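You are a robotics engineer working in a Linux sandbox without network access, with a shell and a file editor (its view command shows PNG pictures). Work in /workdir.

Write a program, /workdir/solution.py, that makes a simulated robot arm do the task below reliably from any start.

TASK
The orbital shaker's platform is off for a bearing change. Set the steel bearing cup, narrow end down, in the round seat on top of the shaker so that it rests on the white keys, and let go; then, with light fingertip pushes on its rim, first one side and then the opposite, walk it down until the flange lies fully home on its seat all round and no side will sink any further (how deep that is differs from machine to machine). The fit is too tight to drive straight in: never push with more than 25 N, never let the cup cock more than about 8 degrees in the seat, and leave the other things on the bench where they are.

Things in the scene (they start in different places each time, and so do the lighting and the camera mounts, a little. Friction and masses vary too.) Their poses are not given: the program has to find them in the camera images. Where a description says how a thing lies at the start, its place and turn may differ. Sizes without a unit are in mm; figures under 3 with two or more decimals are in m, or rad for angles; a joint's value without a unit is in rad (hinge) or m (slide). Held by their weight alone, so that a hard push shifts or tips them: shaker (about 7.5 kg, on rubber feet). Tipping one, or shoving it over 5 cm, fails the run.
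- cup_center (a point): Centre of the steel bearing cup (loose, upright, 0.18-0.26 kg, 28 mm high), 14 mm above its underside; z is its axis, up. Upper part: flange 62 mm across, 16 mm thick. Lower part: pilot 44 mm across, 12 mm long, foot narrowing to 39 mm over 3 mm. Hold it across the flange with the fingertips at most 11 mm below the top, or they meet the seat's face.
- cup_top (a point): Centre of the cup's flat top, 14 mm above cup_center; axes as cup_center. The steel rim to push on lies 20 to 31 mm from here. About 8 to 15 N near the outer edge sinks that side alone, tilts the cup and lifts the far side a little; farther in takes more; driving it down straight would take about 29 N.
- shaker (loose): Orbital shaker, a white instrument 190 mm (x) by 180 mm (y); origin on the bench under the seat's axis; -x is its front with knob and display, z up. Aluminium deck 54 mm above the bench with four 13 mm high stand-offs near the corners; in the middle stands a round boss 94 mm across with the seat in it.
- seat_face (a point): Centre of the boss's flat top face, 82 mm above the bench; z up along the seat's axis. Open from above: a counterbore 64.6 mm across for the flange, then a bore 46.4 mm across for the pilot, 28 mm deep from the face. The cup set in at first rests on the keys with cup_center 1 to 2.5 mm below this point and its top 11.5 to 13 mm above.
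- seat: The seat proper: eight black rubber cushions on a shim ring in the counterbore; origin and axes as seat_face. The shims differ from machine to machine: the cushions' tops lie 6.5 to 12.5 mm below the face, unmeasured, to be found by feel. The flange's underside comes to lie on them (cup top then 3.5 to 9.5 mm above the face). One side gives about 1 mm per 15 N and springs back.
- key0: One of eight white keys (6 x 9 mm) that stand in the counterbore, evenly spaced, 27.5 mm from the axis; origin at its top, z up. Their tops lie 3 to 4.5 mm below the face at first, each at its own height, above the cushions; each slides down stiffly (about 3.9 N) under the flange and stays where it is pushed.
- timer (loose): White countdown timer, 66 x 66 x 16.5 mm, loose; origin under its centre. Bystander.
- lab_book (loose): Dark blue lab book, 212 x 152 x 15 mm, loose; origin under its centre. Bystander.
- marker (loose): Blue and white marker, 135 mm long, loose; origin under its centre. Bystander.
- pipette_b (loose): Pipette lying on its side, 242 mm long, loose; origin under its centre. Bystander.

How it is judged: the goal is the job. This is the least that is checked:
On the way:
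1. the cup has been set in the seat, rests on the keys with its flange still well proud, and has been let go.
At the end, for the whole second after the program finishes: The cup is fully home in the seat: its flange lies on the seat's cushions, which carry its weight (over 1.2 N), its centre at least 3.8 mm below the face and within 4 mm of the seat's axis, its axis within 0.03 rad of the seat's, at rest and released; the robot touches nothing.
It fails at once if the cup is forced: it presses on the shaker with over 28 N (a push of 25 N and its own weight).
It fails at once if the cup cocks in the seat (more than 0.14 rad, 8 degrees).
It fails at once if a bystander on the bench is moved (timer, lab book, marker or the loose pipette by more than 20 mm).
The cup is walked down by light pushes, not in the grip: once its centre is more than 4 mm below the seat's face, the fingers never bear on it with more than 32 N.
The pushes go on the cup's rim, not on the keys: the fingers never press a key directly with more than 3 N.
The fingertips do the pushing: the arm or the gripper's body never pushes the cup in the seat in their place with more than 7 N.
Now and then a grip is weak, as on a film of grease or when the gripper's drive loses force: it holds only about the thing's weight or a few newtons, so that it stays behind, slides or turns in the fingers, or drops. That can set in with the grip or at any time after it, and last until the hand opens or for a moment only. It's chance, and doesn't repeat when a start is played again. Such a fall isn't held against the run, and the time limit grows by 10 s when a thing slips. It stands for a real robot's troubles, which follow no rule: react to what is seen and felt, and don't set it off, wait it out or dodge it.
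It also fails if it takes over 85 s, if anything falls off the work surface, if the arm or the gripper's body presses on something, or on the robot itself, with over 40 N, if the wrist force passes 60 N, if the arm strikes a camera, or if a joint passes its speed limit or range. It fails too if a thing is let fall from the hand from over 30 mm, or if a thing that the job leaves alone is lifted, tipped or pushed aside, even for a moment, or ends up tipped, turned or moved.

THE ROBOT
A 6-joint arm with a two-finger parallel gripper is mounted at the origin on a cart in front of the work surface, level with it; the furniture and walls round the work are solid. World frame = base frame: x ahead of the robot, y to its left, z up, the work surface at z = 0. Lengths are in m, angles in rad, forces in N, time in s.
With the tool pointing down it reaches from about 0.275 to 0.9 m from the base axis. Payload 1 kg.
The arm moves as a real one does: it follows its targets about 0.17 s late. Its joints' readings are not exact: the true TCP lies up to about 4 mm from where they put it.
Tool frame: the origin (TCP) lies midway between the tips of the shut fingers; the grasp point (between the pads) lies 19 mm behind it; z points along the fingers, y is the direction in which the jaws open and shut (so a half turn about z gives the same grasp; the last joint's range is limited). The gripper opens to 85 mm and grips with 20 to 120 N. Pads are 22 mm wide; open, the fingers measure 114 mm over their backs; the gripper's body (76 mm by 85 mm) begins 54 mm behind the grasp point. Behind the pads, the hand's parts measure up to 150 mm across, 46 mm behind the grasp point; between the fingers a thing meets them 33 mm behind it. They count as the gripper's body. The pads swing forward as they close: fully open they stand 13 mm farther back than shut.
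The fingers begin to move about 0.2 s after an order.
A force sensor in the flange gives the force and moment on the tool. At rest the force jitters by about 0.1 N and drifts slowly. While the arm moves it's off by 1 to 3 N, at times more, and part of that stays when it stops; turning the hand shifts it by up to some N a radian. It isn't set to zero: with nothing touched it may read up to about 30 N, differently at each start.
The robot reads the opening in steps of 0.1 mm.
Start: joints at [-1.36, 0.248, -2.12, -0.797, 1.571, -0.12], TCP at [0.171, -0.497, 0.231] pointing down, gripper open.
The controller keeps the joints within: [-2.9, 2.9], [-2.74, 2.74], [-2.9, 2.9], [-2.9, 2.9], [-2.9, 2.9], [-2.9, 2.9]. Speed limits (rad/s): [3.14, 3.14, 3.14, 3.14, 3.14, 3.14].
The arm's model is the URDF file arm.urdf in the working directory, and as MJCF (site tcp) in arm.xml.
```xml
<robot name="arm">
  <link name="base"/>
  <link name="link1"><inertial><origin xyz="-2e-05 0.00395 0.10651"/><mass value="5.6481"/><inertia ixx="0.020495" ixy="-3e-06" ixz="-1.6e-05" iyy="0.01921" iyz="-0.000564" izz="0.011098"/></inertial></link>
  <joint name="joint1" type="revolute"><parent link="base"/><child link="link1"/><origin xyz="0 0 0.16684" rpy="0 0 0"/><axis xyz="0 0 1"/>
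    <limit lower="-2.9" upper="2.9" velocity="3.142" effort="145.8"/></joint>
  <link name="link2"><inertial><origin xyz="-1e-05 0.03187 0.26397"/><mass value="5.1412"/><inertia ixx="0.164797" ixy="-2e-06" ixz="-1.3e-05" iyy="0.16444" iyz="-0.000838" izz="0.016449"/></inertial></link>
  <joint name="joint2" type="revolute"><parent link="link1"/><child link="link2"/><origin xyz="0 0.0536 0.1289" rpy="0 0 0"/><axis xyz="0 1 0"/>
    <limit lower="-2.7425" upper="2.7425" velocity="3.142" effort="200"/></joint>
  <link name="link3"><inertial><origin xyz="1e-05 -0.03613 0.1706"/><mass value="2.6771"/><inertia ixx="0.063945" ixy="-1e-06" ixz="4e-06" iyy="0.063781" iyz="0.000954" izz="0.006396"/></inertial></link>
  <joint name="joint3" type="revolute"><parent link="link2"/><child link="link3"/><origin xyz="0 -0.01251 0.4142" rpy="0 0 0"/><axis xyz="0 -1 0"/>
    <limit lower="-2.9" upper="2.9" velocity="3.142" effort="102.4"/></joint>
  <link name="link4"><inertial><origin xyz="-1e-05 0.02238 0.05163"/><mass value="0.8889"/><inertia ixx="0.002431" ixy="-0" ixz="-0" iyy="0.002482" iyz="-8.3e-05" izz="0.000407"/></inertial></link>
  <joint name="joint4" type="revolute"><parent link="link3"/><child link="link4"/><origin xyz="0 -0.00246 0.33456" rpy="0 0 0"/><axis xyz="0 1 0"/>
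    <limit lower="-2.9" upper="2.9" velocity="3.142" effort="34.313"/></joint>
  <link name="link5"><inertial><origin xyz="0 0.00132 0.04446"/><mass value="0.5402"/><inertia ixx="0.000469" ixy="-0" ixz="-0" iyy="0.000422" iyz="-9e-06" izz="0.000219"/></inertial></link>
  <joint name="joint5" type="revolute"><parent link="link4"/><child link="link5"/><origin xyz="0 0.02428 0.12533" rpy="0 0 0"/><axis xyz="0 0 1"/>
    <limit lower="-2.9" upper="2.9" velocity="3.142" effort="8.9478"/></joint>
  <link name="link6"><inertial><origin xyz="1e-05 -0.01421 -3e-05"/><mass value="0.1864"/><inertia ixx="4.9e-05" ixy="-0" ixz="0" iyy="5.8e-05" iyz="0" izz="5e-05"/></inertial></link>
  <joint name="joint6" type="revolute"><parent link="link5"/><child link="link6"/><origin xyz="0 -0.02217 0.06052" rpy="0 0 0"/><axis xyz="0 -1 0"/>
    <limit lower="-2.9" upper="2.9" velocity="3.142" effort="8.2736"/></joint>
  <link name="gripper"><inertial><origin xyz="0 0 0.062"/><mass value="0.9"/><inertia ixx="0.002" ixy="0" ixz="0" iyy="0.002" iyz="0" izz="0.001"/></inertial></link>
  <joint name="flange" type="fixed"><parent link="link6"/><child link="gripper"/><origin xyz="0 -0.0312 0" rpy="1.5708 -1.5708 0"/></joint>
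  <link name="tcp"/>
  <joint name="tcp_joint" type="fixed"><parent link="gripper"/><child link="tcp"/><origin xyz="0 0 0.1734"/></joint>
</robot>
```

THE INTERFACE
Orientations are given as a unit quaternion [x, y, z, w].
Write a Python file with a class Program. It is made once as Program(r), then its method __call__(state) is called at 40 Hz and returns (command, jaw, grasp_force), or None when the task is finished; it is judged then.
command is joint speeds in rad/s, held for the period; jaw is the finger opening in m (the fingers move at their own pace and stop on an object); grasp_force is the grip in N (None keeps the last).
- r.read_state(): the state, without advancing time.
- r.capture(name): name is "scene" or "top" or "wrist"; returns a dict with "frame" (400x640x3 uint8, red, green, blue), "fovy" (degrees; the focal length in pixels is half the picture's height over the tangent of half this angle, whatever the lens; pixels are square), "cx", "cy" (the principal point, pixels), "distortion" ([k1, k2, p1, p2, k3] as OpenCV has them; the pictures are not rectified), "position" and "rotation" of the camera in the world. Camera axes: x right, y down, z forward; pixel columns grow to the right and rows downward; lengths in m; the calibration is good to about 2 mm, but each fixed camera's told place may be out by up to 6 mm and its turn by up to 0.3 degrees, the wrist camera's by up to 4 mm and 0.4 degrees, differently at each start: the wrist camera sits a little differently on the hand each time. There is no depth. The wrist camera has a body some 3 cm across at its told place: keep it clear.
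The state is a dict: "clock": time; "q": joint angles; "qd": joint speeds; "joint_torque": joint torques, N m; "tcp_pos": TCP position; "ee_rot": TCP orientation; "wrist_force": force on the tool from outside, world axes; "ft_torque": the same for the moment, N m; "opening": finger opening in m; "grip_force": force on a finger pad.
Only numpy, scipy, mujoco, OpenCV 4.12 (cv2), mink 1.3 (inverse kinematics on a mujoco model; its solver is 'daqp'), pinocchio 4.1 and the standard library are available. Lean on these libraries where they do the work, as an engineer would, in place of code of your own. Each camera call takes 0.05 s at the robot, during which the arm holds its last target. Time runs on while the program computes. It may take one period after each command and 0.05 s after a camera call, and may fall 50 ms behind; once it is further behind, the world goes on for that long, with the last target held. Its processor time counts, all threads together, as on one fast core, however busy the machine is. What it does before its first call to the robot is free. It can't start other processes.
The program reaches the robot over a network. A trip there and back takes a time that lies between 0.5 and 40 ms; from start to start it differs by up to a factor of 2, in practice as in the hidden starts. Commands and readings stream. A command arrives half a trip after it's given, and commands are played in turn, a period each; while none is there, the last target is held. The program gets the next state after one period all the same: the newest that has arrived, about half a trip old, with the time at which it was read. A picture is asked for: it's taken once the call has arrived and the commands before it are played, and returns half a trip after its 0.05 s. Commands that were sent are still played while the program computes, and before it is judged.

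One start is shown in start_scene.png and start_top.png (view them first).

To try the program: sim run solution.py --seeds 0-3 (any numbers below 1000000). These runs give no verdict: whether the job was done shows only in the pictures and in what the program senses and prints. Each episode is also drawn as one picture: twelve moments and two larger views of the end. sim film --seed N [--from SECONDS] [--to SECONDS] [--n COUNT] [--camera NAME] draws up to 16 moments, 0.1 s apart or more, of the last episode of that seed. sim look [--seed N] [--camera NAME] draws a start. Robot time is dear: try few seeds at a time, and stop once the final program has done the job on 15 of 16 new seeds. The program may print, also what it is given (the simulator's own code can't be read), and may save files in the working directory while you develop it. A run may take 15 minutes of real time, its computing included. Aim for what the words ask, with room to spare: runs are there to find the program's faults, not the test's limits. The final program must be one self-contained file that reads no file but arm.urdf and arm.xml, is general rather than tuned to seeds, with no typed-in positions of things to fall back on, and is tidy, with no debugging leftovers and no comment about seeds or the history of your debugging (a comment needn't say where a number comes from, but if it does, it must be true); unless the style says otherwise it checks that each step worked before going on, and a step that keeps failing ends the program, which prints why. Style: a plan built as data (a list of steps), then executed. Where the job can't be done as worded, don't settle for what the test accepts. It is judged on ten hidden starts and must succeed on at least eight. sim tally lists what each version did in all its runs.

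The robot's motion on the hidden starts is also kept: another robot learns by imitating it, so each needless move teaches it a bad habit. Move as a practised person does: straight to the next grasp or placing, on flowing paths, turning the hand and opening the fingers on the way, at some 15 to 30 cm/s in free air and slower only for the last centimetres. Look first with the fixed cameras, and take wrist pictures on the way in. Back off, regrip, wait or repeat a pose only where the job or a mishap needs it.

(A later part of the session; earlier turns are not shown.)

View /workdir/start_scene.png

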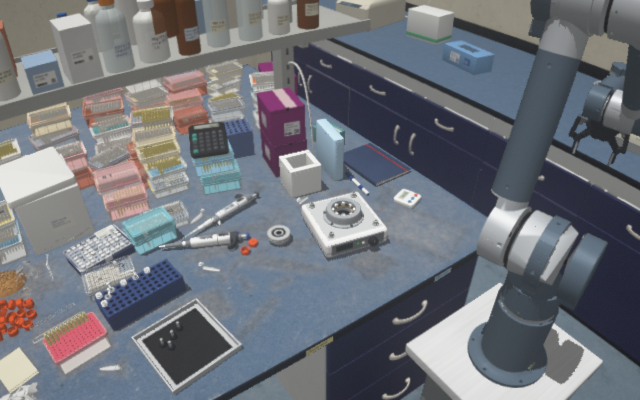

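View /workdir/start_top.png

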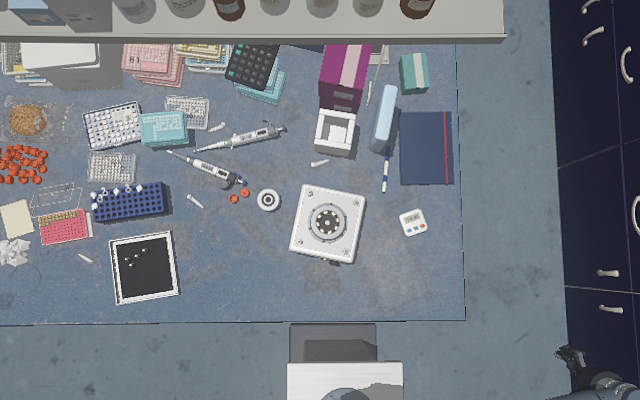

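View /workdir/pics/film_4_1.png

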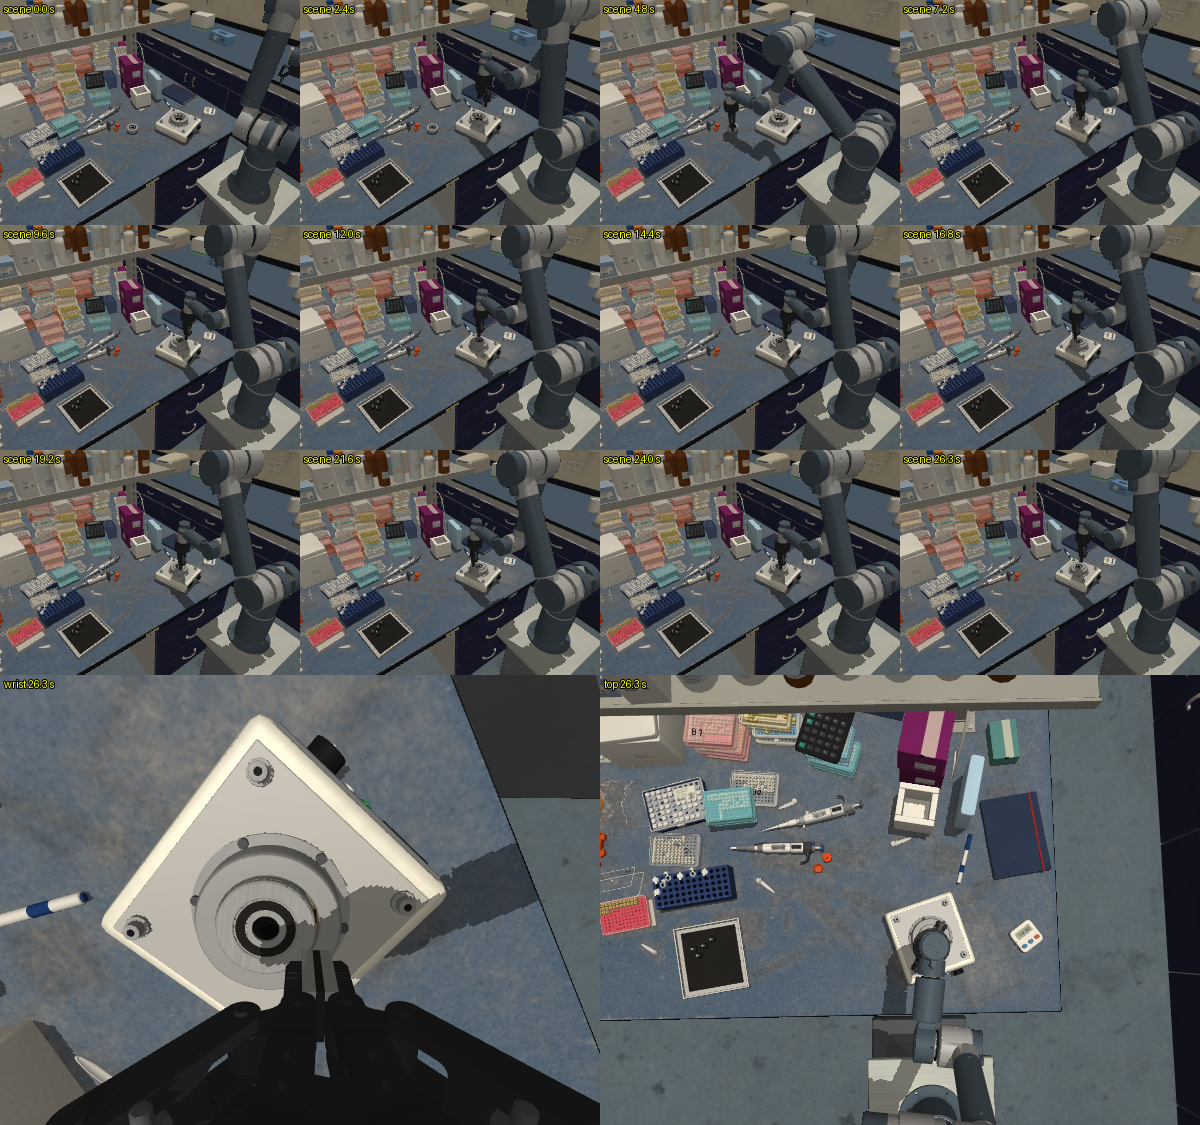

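```bash
cd /workdir; cat > ident.py <<'E'
import pickle,mujoco,glob,numpy as np
from scipy.signal import lfilter
from scipy.optimize import minimize
np.set_printoptions(precision=3,suppress=True,linewidth=190)
m=mujoco.MjModel.from_xml_path('arm.xml');d=mujoco.MjData(m)
q0=np.array([-1.36, 0.248, -2.12, -0.797, 1.571, -0.12])
def load(which):
    if which=='probe':
        log=pickle.load(open('d/probe.pkl','rb'))[0];off=log[0][0]['q']-q0;tg=np.array([l[1]-off for l in log])
    else:
        log=pickle.load(open(sorted(glob.glob('d/run*'))[0],'rb'))[0];tg=np.array([l[3] for l in log])
    S=[l[0] for l in log];t=np.array([s['clock'] for s in S]);q=np.array([s['q'] for s in S]);qd=np.array([s['qd'] for s in S]);tau=[]
    for s in S:
        d.qpos[:]=s['q'];mujoco.mj_forward(m,d);tau.append(s['joint_torque']-d.qfrc_bias)
    return t,q,qd,np.array(tau),tg
h=.001
def ref(t,tg,j,dl,t1,t2):
    T=np.arange(0,t[-1]+.2,h);ks=np.c_[t[1:]-.025,t[1:]-1e-6].ravel()+dl;vs=np.c_[np.r_[q0[j],tg[:-2,j]],tg[:-1,j]].ravel()
    r=np.interp(T,ks,vs)-q0[j]
    for tt in(t1,t2):a=np.exp(-h/max(abs(tt),1e-4));r=lfilter([1-a],[1,-a],r)
    return T,r+q0[j]
if __name__=='__main__':
  for which,lo,hi in(('probe',11.5,15.7),('run',8,25)):
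    t,q,qd,tau,tg=load(which)
    for j in range(5):
        def f(x,show=False):
            T,r=ref(t,tg,j,*x[:3]);e=np.interp(t,T,r)-q[:,j];rd=np.interp(t,T,np.gradient(r,h));rdd=np.interp(t,T,np.gradient(np.gradient(r,h),h))
            I=np.r_[0,np.cumsum((e[1:]+e[:-1])/2*np.diff(t))]
            A=np.c_[e,rd,qd[:,j],I,rdd,t];k=(t>lo)&(t<hi);A=np.diff(A[k],axis=0);b=np.diff(tau[k,j])
            c=np.linalg.lstsq(A,b,rcond=None)[0];res=np.std(A@c-b)/np.std(b)
            if show:print(which,j,x,c,round(res,3))
            return res
        f(minimize(f,[.03,.12,.02],method='Nelder-Mead').x,True)
E
python ident.py
```

```text
probe 0 [-0.434  0.08   0.081] [   1839.594 -854435.768       2.979   11140.909  -75939.248      -1.14 ] 0.579
probe 1 [0.041 0.088 0.022] [2440.068  134.918  -86.002 9150.359    2.392   -3.81 ] 0.176
probe 2 [0.039 0.075 0.051] [1345.312   14.379   -6.989 5020.761    1.138    0.197] 0.405
probe 3 [0.049 0.108 0.002] [ 493.201    3.726   -6.779 1790.3      0.138    0.446] 0.254
probe 4 [0.031 0.108 0.021] [ 1.329e+01  5.314e+08  1.359e-01  2.387e+03  5.731e+07 -4.651e-01] 0.943
run 0 [0.049 0.121 0.001] [ 973.955    4.653  -11.004 4987.325    1.086    0.51 ] 0.699
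run 1 [0.007 0.088 0.088] [ 1721.307   118.506   -58.42  -6126.125    -1.271     4.341] 0.471
run 2 [0.023 0.059 0.059] [ 896.089  -11.564    0.794 -599.424    1.072    0.072] 0.614
run 3 [0.039 0.064 0.064] [393.793  11.17   -6.297 633.521   0.359  -1.498] 0.42
run 4 [ 0.133  0.007 -0.007] [   24.483 32720.19      0.187   110.344   786.019    -0.032] 0.784
```

```bash
cd /workdir; cat > id2.py <<'E'
from ident import *
log,pics,notes,ce,tc=pickle.load(open(sorted(glob.glob('d/run*'))[0],'rb'))
t,q,qd,tau,tg=load('run')
E=[];Rd=[]
for j in range(6):
    T,r=ref(t,tg,j,.041,.10,.02);E.append(q[:,j]-np.interp(t,T,r))
E=np.array(E).T*1e3
np.set_printoptions(precision=2,floatmode='fixed',sign=' ')
X=[];Y=[]
for n,(side,t0,t1,spot,zero,seat) in enumerate(notes):
    zt=np.mean([log[i][0]['ft_torque'] for i in range(t0+3,t0+7)],0);zero=np.mean([log[i][0]['wrist_force'] for i in range(t0+3,t0+7)],0)
    for i in range(t0,t1+8):
        s=log[i][0];d.qpos[:]=s['q'];mujoco.mj_forward(m,d);J=np.zeros((6,6));mujoco.mj_jac(m,d,J[:3],J[3:],d.body('gripper').xpos,m.body('gripper').id)
        te=J.T@np.r_[s['wrist_force']-zero,s['ft_torque']-zt]
        if n in(1,3,10):print(n,i-t0,E[i,:5],te[:5],tau[i,:5],(tau[i]+te)[:5])
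        if t0+8<i<t1+4:X.append(te);Y.append(E[i])
X=np.array(X);Y=np.array(Y)
for j in range(5):print(j,np.polyfit(X[:,j],Y[:,j],1),np.corrcoef(X[:,j],Y[:,j])[0,1])
E
python id2.py
```

```text
1 0 [ 0.98 -0.96 -0.82  3.41 -0.84] [-0.22 -0.22  1.06 -0.34 -0.05] [-0.24  4.34  0.11 -1.70  0.37] [-0.46  4.12  1.17 -2.04  0.32]
1 1 [ 0.92  0.25 -0.62  3.54  0.94] [ 0.23 -0.24  0.89 -0.32  0.20] [-2.93  0.86 -0.81 -1.36  0.12] [-2.69  0.62  0.07 -1.68  0.32]
1 2 [ 1.74  1.04  0.33  3.71 -0.43] [-0.14  0.30  0.17  0.01 -0.04] [-4.71  1.22 -1.52 -1.72  0.20] [-4.84  1.52 -1.35 -1.70  0.16]
1 3 [ 2.40  1.19  0.68  3.20 -0.25] [-0.02  0.15 -0.08  0.05 -0.00] [-5.87  3.74 -2.16 -1.66  0.21] [-5.88  3.88 -2.24 -1.61  0.21]
1 4 [ 2.67  0.91  0.71  2.59 -0.18] [ 0.16 -0.26 -0.21  0.01  0.03] [-5.63  6.42 -2.71 -1.63  0.20] [-5.47  6.16 -2.92 -1.63  0.23]
1 5 [ 2.68  0.65  1.13  2.15 -0.24] [ 0.03  0.06  0.07  0.00  0.01] [-5.42  7.79 -3.19 -1.63  0.20] [-5.39  7.85 -3.12 -1.63  0.21]
1 6 [ 2.51  0.50  1.81  1.60 -0.44] [-0.18  0.06  0.22 -0.05 -0.04] [-5.11  7.80 -3.70 -1.54  0.21] [-5.28  7.85 -3.48 -1.60  0.17]
1 7 [ 2.24  0.18  2.10  1.13 -0.31] [-0.17 -0.40  0.37 -0.23 -0.03] [-4.73  7.86 -4.14 -1.45  0.21] [-4.90  7.47 -3.78 -1.68  0.19]
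1 8 [ 2.10 -0.19  2.00  0.78  0.24] [-0.13 -0.49  0.27 -0.23  0.06] [-4.74  8.31 -3.72 -1.40  0.20] [-4.87  7.82 -3.45 -1.63  0.27]
1 9 [ 2.11 -0.45  1.83  0.27  0.69] [ 0.23 -1.16  0.45 -0.39  0.14] [-5.23  8.59 -3.48 -1.30  0.19] [-5.00  7.42 -3.03 -1.69  0.33]
1 10 [ 2.06 -0.87  1.61 -0.19  1.07] [ 0.41 -1.69  0.28 -0.44  0.22] [-5.59  9.10 -3.45 -1.16  0.14] [-5.18  7.41 -3.17 -1.60  0.37]
1 11 [ 1.95 -1.31  1.35 -0.62  1.58] [ 0.60 -1.88  0.12 -0.47  0.32] [-5.67 10.04 -3.31 -1.03  0.10] [-5.07  8.16 -3.19 -1.50  0.42]
1 12 [ 1.93 -1.54  1.24 -1.10  2.04] [ 1.09 -2.78  0.34 -0.67  0.43] [-5.81 10.35 -3.33 -0.92  0.05] [-4.71  7.57 -2.99 -1.59  0.48]
1 13 [ 1.91 -1.86  1.13 -1.52  2.27] [ 0.96 -3.20  0.24 -0.75  0.45] [-6.01 10.65 -3.39 -0.77  0.05] [-5.05  7.45 -3.15 -1.52  0.50]
1 14 [ 1.87 -2.15  1.03 -1.74  2.30] [ 1.03 -3.27  0.32 -0.77  0.46] [-6.09 11.24 -3.36 -0.74  0.05] [-5.06  7.97 -3.04 -1.51  0.51]
1 15 [ 1.84 -2.24  1.08 -1.96  2.56] [ 1.18 -3.58  0.59 -0.91  0.50] [-6.10 11.28 -3.42 -0.68 -0.03] [-4.92  7.70 -2.84 -1.59  0.47]
1 16 [ 1.83 -2.30  1.20 -2.12  2.92] [ 1.01 -3.60  0.77 -0.95  0.52] [-6.12 11.06 -3.63 -0.66 -0.06] [-5.11  7.47 -2.86 -1.61  0.46]
1 17 [ 1.85 -2.40  1.27 -2.29  3.10] [ 1.18 -3.74  0.82 -1.00  0.54] [-6.21 11.08 -3.71 -0.61 -0.07] [-5.02  7.35 -2.89 -1.61  0.46]
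1 18 [ 1.88 -2.51  1.35 -2.46  3.26] [ 1.12 -3.75  0.75 -1.01  0.55] [-6.28 11.28 -3.76 -0.57 -0.10] [-5.17  7.52 -3.01 -1.58  0.46]
1 19 [ 1.90 -2.57  1.46 -2.63  3.59] [ 1.38 -4.06  0.93 -1.13  0.62] [-6.28 11.39 -3.84 -0.51 -0.13] [-4.90  7.33 -2.91 -1.65  0.49]
1 20 [ 1.95 -2.63  1.54 -2.83  4.01] [ 1.31 -4.11  0.93 -1.14  0.66] [-6.29 11.43 -3.91 -0.46 -0.18] [-4.98  7.32 -2.97 -1.61  0.49]
1 21 [ 2.01 -2.71  1.62 -3.01  4.44] [ 1.41 -4.06  0.80 -1.11  0.72] [-6.29 11.54 -3.95 -0.42 -0.22] [-4.88  7.48 -3.15 -1.53  0.50]
1 22 [ 2.05 -2.79  1.69 -3.19  4.90] [ 1.62 -4.39  0.99 -1.23  0.78] [-6.28 11.71 -4.01 -0.36 -0.28] [-4.66  7.32 -3.02 -1.59  0.50]
1 23 [ 2.09 -2.87  1.75 -3.38  5.39] [ 1.80 -4.46  0.86 -1.22  0.85] [-6.28 11.87 -4.03 -0.32 -0.33] [-4.49  7.41 -3.17 -1.54  0.52]
1 24 [ 2.13 -2.96  1.81 -3.58  5.86] [ 1.91 -4.91  0.96 -1.37  0.91] [-6.28 12.02 -4.07 -0.26 -0.37] [-4.37  7.12 -3.11 -1.63  0.53]
1 25 [ 2.19 -3.08  1.84 -3.79  6.29] [ 2.03 -4.85  0.98 -1.33  0.96] [-6.29 12.23 -4.08 -0.19 -0.43] [-4.26  7.37 -3.10 -1.52  0.53]
1 26 [ 2.23 -3.21  1.86 -4.01  6.72] [ 2.10 -5.02  0.93 -1.36  1.01] [-6.28 12.50 -4.08 -0.13 -0.48] [-4.18  7.48 -3.15 -1.49  0.54]
1 27 [ 2.27 -3.34  1.89 -4.23  7.13] [ 2.12 -5.08  0.89 -1.33  1.05] [-6.29 12.75 -4.08 -0.08 -0.52] [-4.18  7.67 -3.19 -1.41  0.53]
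1 28 [ 2.31 -3.47  1.91 -4.44  7.51] [ 2.24 -5.55  1.01 -1.49  1.10] [-6.28 12.97 -4.08 -0.02 -0.56] [-4.04  7.41 -3.07 -1.51  0.54]
1 29 [ 2.35 -3.60  1.92 -4.68  7.92] [ 2.24 -5.96  0.97 -1.57  1.13] [-6.28 13.18 -4.09  0.04 -0.60] [-4.04  7.22 -3.12 -1.53  0.53]
1 30 [ 2.46 -4.03  1.90 -5.40  8.96] [ 2.46 -6.59  0.94 -1.69  1.26] [-6.28 13.34 -4.03  0.29 -0.72] [-3.82  6.75 -3.09 -1.40  0.54]
1 31 [ 2.49 -4.09  1.92 -5.57  9.21] [ 2.65 -6.71  0.86 -1.71  1.31] [-6.28 11.75 -4.01  0.47 -0.75] [-3.64  5.03 -3.14 -1.25  0.56]
1 32 [ 2.48 -3.83  1.97 -5.79  9.40] [ 2.72 -6.85  1.00 -1.78  1.33] [-6.31 10.45 -3.99  0.59 -0.77] [-3.59  3.60 -2.99 -1.19  0.56]
1 33 [ 2.47 -3.29  1.95 -6.24  9.41] [ 2.57 -6.31  1.07 -1.67  1.32] [-6.41  3.05 -3.80  1.29 -0.77] [-3.83 -3.26 -2.73 -0.38  0.55]
1 34 [ 2.51 -1.97  1.80 -7.76  9.30] [ 2.50 -6.17  1.16 -1.66  1.29] [-6.85 -4.82 -3.47  2.54 -0.77] [ -4.35 -11.00  -2.31   0.87   0.52]
1 35 [ 2.58  0.15  1.67 -9.77  9.32] [ 2.45 -5.21  1.22 -1.48  1.29] [-8.31 -9.08 -2.89  3.85 -0.77] [ -5.86 -14.29  -1.67   2.36   0.51]
1 36 [  2.69   2.33   1.66 -10.62   9.24] [ 2.14 -3.25  1.70 -1.31  1.27] [ -9.01 -12.82  -1.89   3.71  -0.77] [ -6.87 -16.06  -0.19   2.40   0.50]
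1 37 [  2.92   4.26   1.51 -10.41   8.33] [ 1.95 -2.42  2.52 -1.35  1.15] [-10.21 -14.50  -0.34   3.21  -0.77] [ -8.26 -16.92   2.17   1.87   0.37]
3 0 [ 0.83 -3.52 -0.25  0.44 -0.27] [ 0.27  0.13  0.79 -0.18  0.02] [ 1.84  5.43 -0.39 -0.98 -0.27] [ 2.10  5.57  0.40 -1.16 -0.25]
3 1 [ 0.47 -2.12 -0.45  0.51 -0.94] [-0.14  0.32  0.89 -0.13 -0.11] [ 0.65  1.10  0.83 -1.25 -0.25] [ 0.51  1.43  1.73 -1.37 -0.36]
3 2 [ 0.83 -1.07 -1.49  0.86 -0.78] [-0.50  0.67  0.48  0.08 -0.14] [-0.09  1.39  1.82 -1.64 -0.23] [-0.59  2.06  2.29 -1.56 -0.36]
3 3 [ 1.60 -0.54 -2.35  1.17 -0.13] [ 0.16  0.49  0.12  0.08 -0.00] [-0.70  3.62  2.69 -1.92 -0.21] [-0.54  4.11  2.81 -1.83 -0.21]
3 4 [ 1.81 -0.33 -2.44  0.98 -0.06] [ 0.14  0.28 -0.15  0.11  0.02] [-1.29  5.43  3.42 -1.90 -0.22] [-1.15  5.70  3.27 -1.79 -0.20]
3 5 [ 1.51 -0.46 -2.36  0.27  0.16] [-0.15 -0.24  0.13 -0.10  0.02] [-1.78  6.73  3.75 -1.60 -0.23] [-1.92  6.49  3.88 -1.70 -0.21]
3 6 [ 1.63 -0.75 -2.39 -0.26 -0.17] [-0.16 -0.53 -0.11 -0.10 -0.03] [-2.18  7.85  3.48 -1.40 -0.25] [-2.34  7.33  3.37 -1.50 -0.28]
3 7 [ 1.99 -1.00 -2.48 -0.35 -0.44] [-0.03 -0.69 -0.02 -0.15 -0.07] [-2.60  8.53  3.72 -1.43 -0.24] [-2.63  7.85  3.70 -1.58 -0.32]
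3 8 [ 1.97 -1.13 -2.43 -0.20 -0.20] [ 0.11 -0.73 -0.42 -0.07 -0.02] [-3.06  8.67  3.94 -1.53 -0.23] [-2.95  7.95  3.52 -1.59 -0.25]
3 9 [ 1.86 -1.28 -2.46 -0.19  0.14] [ 0.40 -1.55 -0.80 -0.13  0.05] [-3.48  8.66  4.11 -1.53 -0.24] [-3.08  7.11  3.31 -1.66 -0.19]
3 10 [ 2.08 -1.65 -2.68 -0.40 -0.08] [ 0.40 -2.00 -1.16 -0.13  0.02] [-3.77  9.29  4.53 -1.38 -0.24] [-3.36  7.29  3.37 -1.51 -0.22]
3 11 [ 2.24 -1.98 -2.83 -0.33 -0.28] [ 0.30 -2.09 -1.47 -0.05 -0.04] [-3.77 10.19  4.55 -1.40 -0.24] [-3.47  8.10  3.08 -1.44 -0.28]
3 12 [ 2.14 -2.02 -2.94 -0.07 -0.07] [ 0.16 -1.92 -1.83  0.11 -0.02] [-3.77 10.22  4.49 -1.49 -0.24] [-3.61  8.31  2.65 -1.38 -0.26]
3 13 [ 2.10 -1.95 -2.99  0.25  0.13] [ 0.42 -1.79 -2.20  0.24  0.04] [-3.79  9.67  4.41 -1.63 -0.24] [-3.37  7.88  2.21 -1.39 -0.21]
3 14 [ 2.24 -2.03 -3.04  0.33 -0.04] [ 0.47 -2.23 -2.41  0.20  0.00] [-3.79  9.49  4.31 -1.62 -0.24] [-3.31  7.26  1.91 -1.41 -0.24]
3 15 [ 2.27 -2.35 -3.21  0.21 -0.05] [ 0.55 -2.74 -2.53  0.13  0.01] [-3.78 10.24  4.23 -1.53 -0.24] [-3.23  7.50  1.70 -1.39 -0.23]
3 16 [ 2.27 -2.52 -3.11 -0.09  0.11] [ 0.49 -2.53 -2.28  0.06  0.05] [-3.78 10.92  4.12 -1.43 -0.24] [-3.29  8.39  1.84 -1.37 -0.19]
3 17 [ 2.27 -2.52 -2.74 -0.19  0.25] [ 0.67 -2.42 -2.46  0.11  0.07] [-3.78 10.75  4.02 -1.41 -0.24] [-3.11  8.33  1.56 -1.31 -0.17]
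3 18 [ 2.25 -2.55 -2.54 -0.54  0.44] [ 0.56 -2.89 -1.89 -0.13  0.10] [-3.79 10.48  3.91 -1.27 -0.25] [-3.23  7.59  2.02 -1.40 -0.15]
3 19 [ 2.28 -2.74 -2.70 -0.70  0.60] [ 0.84 -3.04 -2.45  0.01  0.15] [-3.79 10.84  3.79 -1.25 -0.24] [-2.95  7.80  1.34 -1.25 -0.09]
3 20 [ 2.41 -2.90 -2.87 -0.74  0.73] [ 0.96 -3.15 -2.85  0.10  0.17] [-3.79 11.31  3.69 -1.24 -0.25] [-2.83  8.15  0.83 -1.14 -0.08]
3 21 [ 2.47 -3.01 -2.94 -0.67  1.06] [ 1.00 -3.41 -3.09  0.12  0.22] [-3.78 11.48  3.58 -1.32 -0.24] [-2.79  8.07  0.50 -1.20 -0.02]
3 22 [ 2.48 -3.17 -3.00 -0.58  1.25] [ 1.21 -3.47 -3.61  0.24  0.26] [-3.79 11.71  3.47 -1.30 -0.24] [-2.57  8.24 -0.14 -1.06  0.03]
3 23 [ 2.54 -3.28 -3.04 -0.20  1.60] [ 1.52 -3.85 -4.20  0.29  0.34] [-3.78 11.03  3.19 -1.38 -0.24] [-2.26  7.18 -1.02 -1.10  0.10]
3 24 [ 2.57 -3.24 -3.05 -0.10  1.83] [ 1.57 -3.78 -4.36  0.37  0.37] [-3.78  8.89  3.21 -1.25 -0.24] [-2.22  5.11 -1.15 -0.88  0.13]
3 25 [ 2.62 -2.91 -3.06 -0.19  1.91] [ 1.63 -3.85 -4.34  0.31  0.37] [-3.81  7.55  3.34 -1.07 -0.24] [-2.18  3.70 -1.00 -0.76  0.13]
3 26 [ 2.60 -2.26 -3.05 -0.69  1.98] [ 1.54 -3.35 -4.11  0.44  0.41] [-3.98 -0.85  3.58 -0.24 -0.24] [-2.44 -4.21 -0.53  0.20  0.17]
3 27 [ 2.64 -0.71 -3.17 -2.37  1.96] [ 1.49 -2.85 -4.14  0.55  0.39] [-4.68 -8.50  3.99  1.23 -0.24] [ -3.19 -11.35  -0.15   1.78   0.15]
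3 28 [ 2.75  1.65 -3.27 -4.44  2.09] [ 1.38 -2.31 -3.45  0.49  0.39] [ -6.92 -13.16   4.75   2.24  -0.24] [ -5.55 -15.47   1.30   2.73   0.15]
3 29 [ 3.01  4.04 -2.49 -5.36  1.20] [ 0.84  0.74 -0.52  0.29  0.29] [ -8.13 -16.79   5.89   2.08  -0.24] [ -7.29 -16.05   5.37   2.37   0.05]
3 30 [ 2.97  6.12 -1.13 -6.03 -0.43] [-0.01  0.60  0.61  0.01 -0.04] [ -9.04 -17.96   3.80   1.87  -0.24] [ -9.05 -17.36   4.41   1.88  -0.27]
10 0 [-2.48 -1.33 -0.99  4.94  0.60] [-0.02  0.84 -0.54  0.36  0.02] [ 2.45  0.24  0.84 -1.74 -0.04] [ 2.43  1.09  0.31 -1.38 -0.03]
10 1 [-2.62 -0.07 -0.81  5.13  1.00] [ 0.51  0.91 -0.50  0.38  0.14] [ 4.13 -0.13  0.70 -2.00 -0.09] [ 4.64  0.77  0.20 -1.62  0.05]
10 2 [-3.42  0.64 -0.28  4.33  0.28] [-0.19  0.56 -0.56  0.27 -0.03] [ 4.91  2.13  0.55 -2.04 -0.12] [ 4.72  2.69 -0.01 -1.77 -0.15]
10 3 [-4.03  0.55  0.31  2.95 -0.12] [-0.64  0.03 -0.01  0.01 -0.12] [ 6.20  4.86  0.35 -1.68 -0.13] [ 5.56  4.89  0.34 -1.67 -0.26]
10 4 [-3.86  0.20  0.70  1.67  0.21] [-0.21  0.06  0.12 -0.01 -0.03] [ 5.90  7.00  0.09 -1.37 -0.13] [ 5.68  7.06  0.21 -1.38 -0.16]
10 5 [-3.34 -0.13  0.72  1.03  0.57] [ 0.45 -0.11  0.10 -0.05  0.08] [ 4.70  7.99 -0.16 -1.32 -0.15] [ 5.15  7.88 -0.06 -1.37 -0.07]
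10 6 [-3.00 -0.34  0.57  1.02  0.53] [ 0.41  0.02 -0.21  0.05  0.07] [ 4.24  8.14 -0.39 -1.48 -0.19] [ 4.65  8.16 -0.60 -1.43 -0.12]
10 7 [-2.87 -0.41  0.59  1.25  0.35] [-0.05  0.24 -0.46  0.15 -0.00] [ 4.57  7.80 -0.61 -1.65 -0.20] [ 4.52  8.03 -1.07 -1.50 -0.20]
10 8 [-2.68 -0.46  0.79  1.29  0.31] [-0.15  0.23 -0.34  0.12 -0.02] [ 4.88  7.43 -0.82 -1.68 -0.22] [ 4.73  7.66 -1.16 -1.56 -0.24]
10 9 [-2.38 -0.57  0.97  1.12  0.39] [ 0.01  0.08 -0.03  0.03  0.02] [ 4.81  7.41 -1.05 -1.62 -0.24] [ 4.82  7.49 -1.09 -1.59 -0.22]
10 10 [-2.07 -0.69  1.03  0.90  0.43] [-0.13  0.16 -0.17  0.07  0.00] [ 4.62  7.65 -1.30 -1.56 -0.27] [ 4.49  7.81 -1.47 -1.48 -0.27]
10 11 [-1.81 -0.73  1.08  0.78  0.42] [-0.03  0.20 -0.01  0.07  0.02] [ 4.56  7.76 -1.55 -1.54 -0.29] [ 4.54  7.96 -1.56 -1.47 -0.27]
10 12 [-1.62 -0.70  1.16  0.75  0.39] [-0.03  0.26 -0.06  0.10  0.00] [ 4.65  7.60 -1.81 -1.58 -0.31] [ 4.62  7.86 -1.87 -1.49 -0.31]
10 13 [-1.44 -0.66  1.22  0.66  0.19] [ 0.21 -0.43  0.16 -0.11  0.00] [ 4.71  7.42 -2.08 -1.61 -0.33] [ 4.92  6.98 -1.92 -1.71 -0.32]
10 14 [-1.31 -0.93  1.15  0.20 -0.26] [ 0.00 -1.16 -0.51 -0.05 -0.10] [ 4.77  7.91 -2.34 -1.38 -0.33] [ 4.77  6.75 -2.85 -1.42 -0.42]
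10 15 [-1.17 -1.36  1.03 -0.14 -0.60] [-0.20 -1.51 -0.52 -0.08 -0.18] [ 4.88  9.34 -2.59 -1.33 -0.32] [ 4.68  7.83 -3.11 -1.41 -0.50]
10 16 [-1.01 -1.53  1.13 -0.39 -1.03] [-0.25 -2.00 -0.65 -0.12 -0.25] [ 4.80  9.97 -2.82 -1.26 -0.31] [ 4.55  7.97 -3.48 -1.38 -0.56]
10 17 [-0.95 -1.73  1.15 -0.77 -1.35] [-0.10 -3.12 -0.77 -0.31 -0.28] [ 4.86 10.03 -2.97 -1.16 -0.22] [ 4.77  6.90 -3.74 -1.47 -0.50]
10 18 [-0.90 -2.15  1.00 -1.12 -1.57] [-0.10 -3.67 -1.01 -0.33 -0.30] [ 5.02 10.86 -2.73 -1.04 -0.20] [ 4.91  7.20 -3.74 -1.37 -0.50]
10 19 [-0.78 -2.55  0.83 -1.51 -1.89] [-0.09 -4.35 -1.23 -0.39 -0.34] [ 4.89 11.82 -2.35 -0.94 -0.17] [ 4.79  7.48 -3.58 -1.33 -0.51]
10 20 [-0.71 -2.93  0.61 -2.04 -2.07] [ 0.11 -5.46 -1.34 -0.58 -0.33] [ 4.80 12.52 -2.15 -0.78 -0.15] [ 4.91  7.05 -3.50 -1.36 -0.48]
10 21 [-0.69 -3.43  0.36 -2.49 -2.16] [-0.04 -5.88 -1.81 -0.51 -0.38] [ 4.85 13.39 -1.96 -0.65 -0.14] [ 4.81  7.51 -3.78 -1.16 -0.52]
10 22 [-0.62 -3.91  0.11 -2.96 -2.32] [ 0.06 -6.83 -2.11 -0.63 -0.40] [ 4.80 14.30 -1.74 -0.55 -0.11] [ 4.86  7.47 -3.84 -1.18 -0.51]
10 23 [-0.47 -5.25 -0.59 -4.22 -2.71] [ 0.53 -8.94 -2.78 -0.85 -0.42] [ 4.63 15.86 -1.18 -0.16 -0.07] [ 5.16  6.92 -3.96 -1.01 -0.49]
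10 24 [-0.44 -5.55 -0.78 -4.56 -2.79] [ 0.38 -9.27 -2.98 -0.87 -0.44] [ 4.62 14.60 -1.01  0.06 -0.07] [ 5.01  5.33 -3.99 -0.80 -0.51]
10 25 [-0.42 -5.53 -0.87 -4.85 -2.83] [ 0.31 -9.50 -2.83 -0.96 -0.45] [ 4.61 12.50 -0.97  0.19 -0.07] [ 4.92  3.00 -3.80 -0.77 -0.52]
10 26 [-0.42 -4.98 -0.85 -5.28 -2.83] [ 0.25 -8.96 -2.94 -0.82 -0.46] [ 4.67  5.14 -1.10  0.83 -0.07] [ 4.92 -3.82 -4.04  0.01 -0.53]
10 27 [-0.41 -3.56 -0.90 -6.78 -2.88] [ 0.29 -8.99 -2.75 -0.86 -0.45] [ 4.73 -2.20 -1.26  1.94 -0.07] [  5.01 -11.19  -4.01   1.08  -0.52]
10 28 [-0.49 -1.51 -0.75 -8.38 -2.81] [ 0.24 -7.29 -2.36 -0.62 -0.43] [ 5.04 -6.37 -1.78  3.22 -0.06] [  5.29 -13.66  -4.14   2.60  -0.49]
10 29 [-0.72  0.98 -0.07 -8.86 -2.48] [-0.33 -3.87 -0.96 -0.39 -0.39] [  5.85 -10.88  -3.00   2.81  -0.06] [  5.52 -14.75  -3.96   2.42  -0.45]
10 30 [-1.09  3.74  1.48 -8.30 -2.12] [-0.64 -1.56  0.08 -0.28 -0.34] [  6.95 -14.91  -5.49   2.01  -0.06] [  6.32 -16.46  -5.41   1.73  -0.40]
0 [ 1.37 -0.23] 0.7032165566548721
1 [ 0.50 -0.57] 0.9653378410310307
2 [ 0.89  0.94] 0.8313051384346151
3 [ 3.65  0.00] 0.8931351996721492
4 [ 6.67 -0.20] 0.9932119522901803
```

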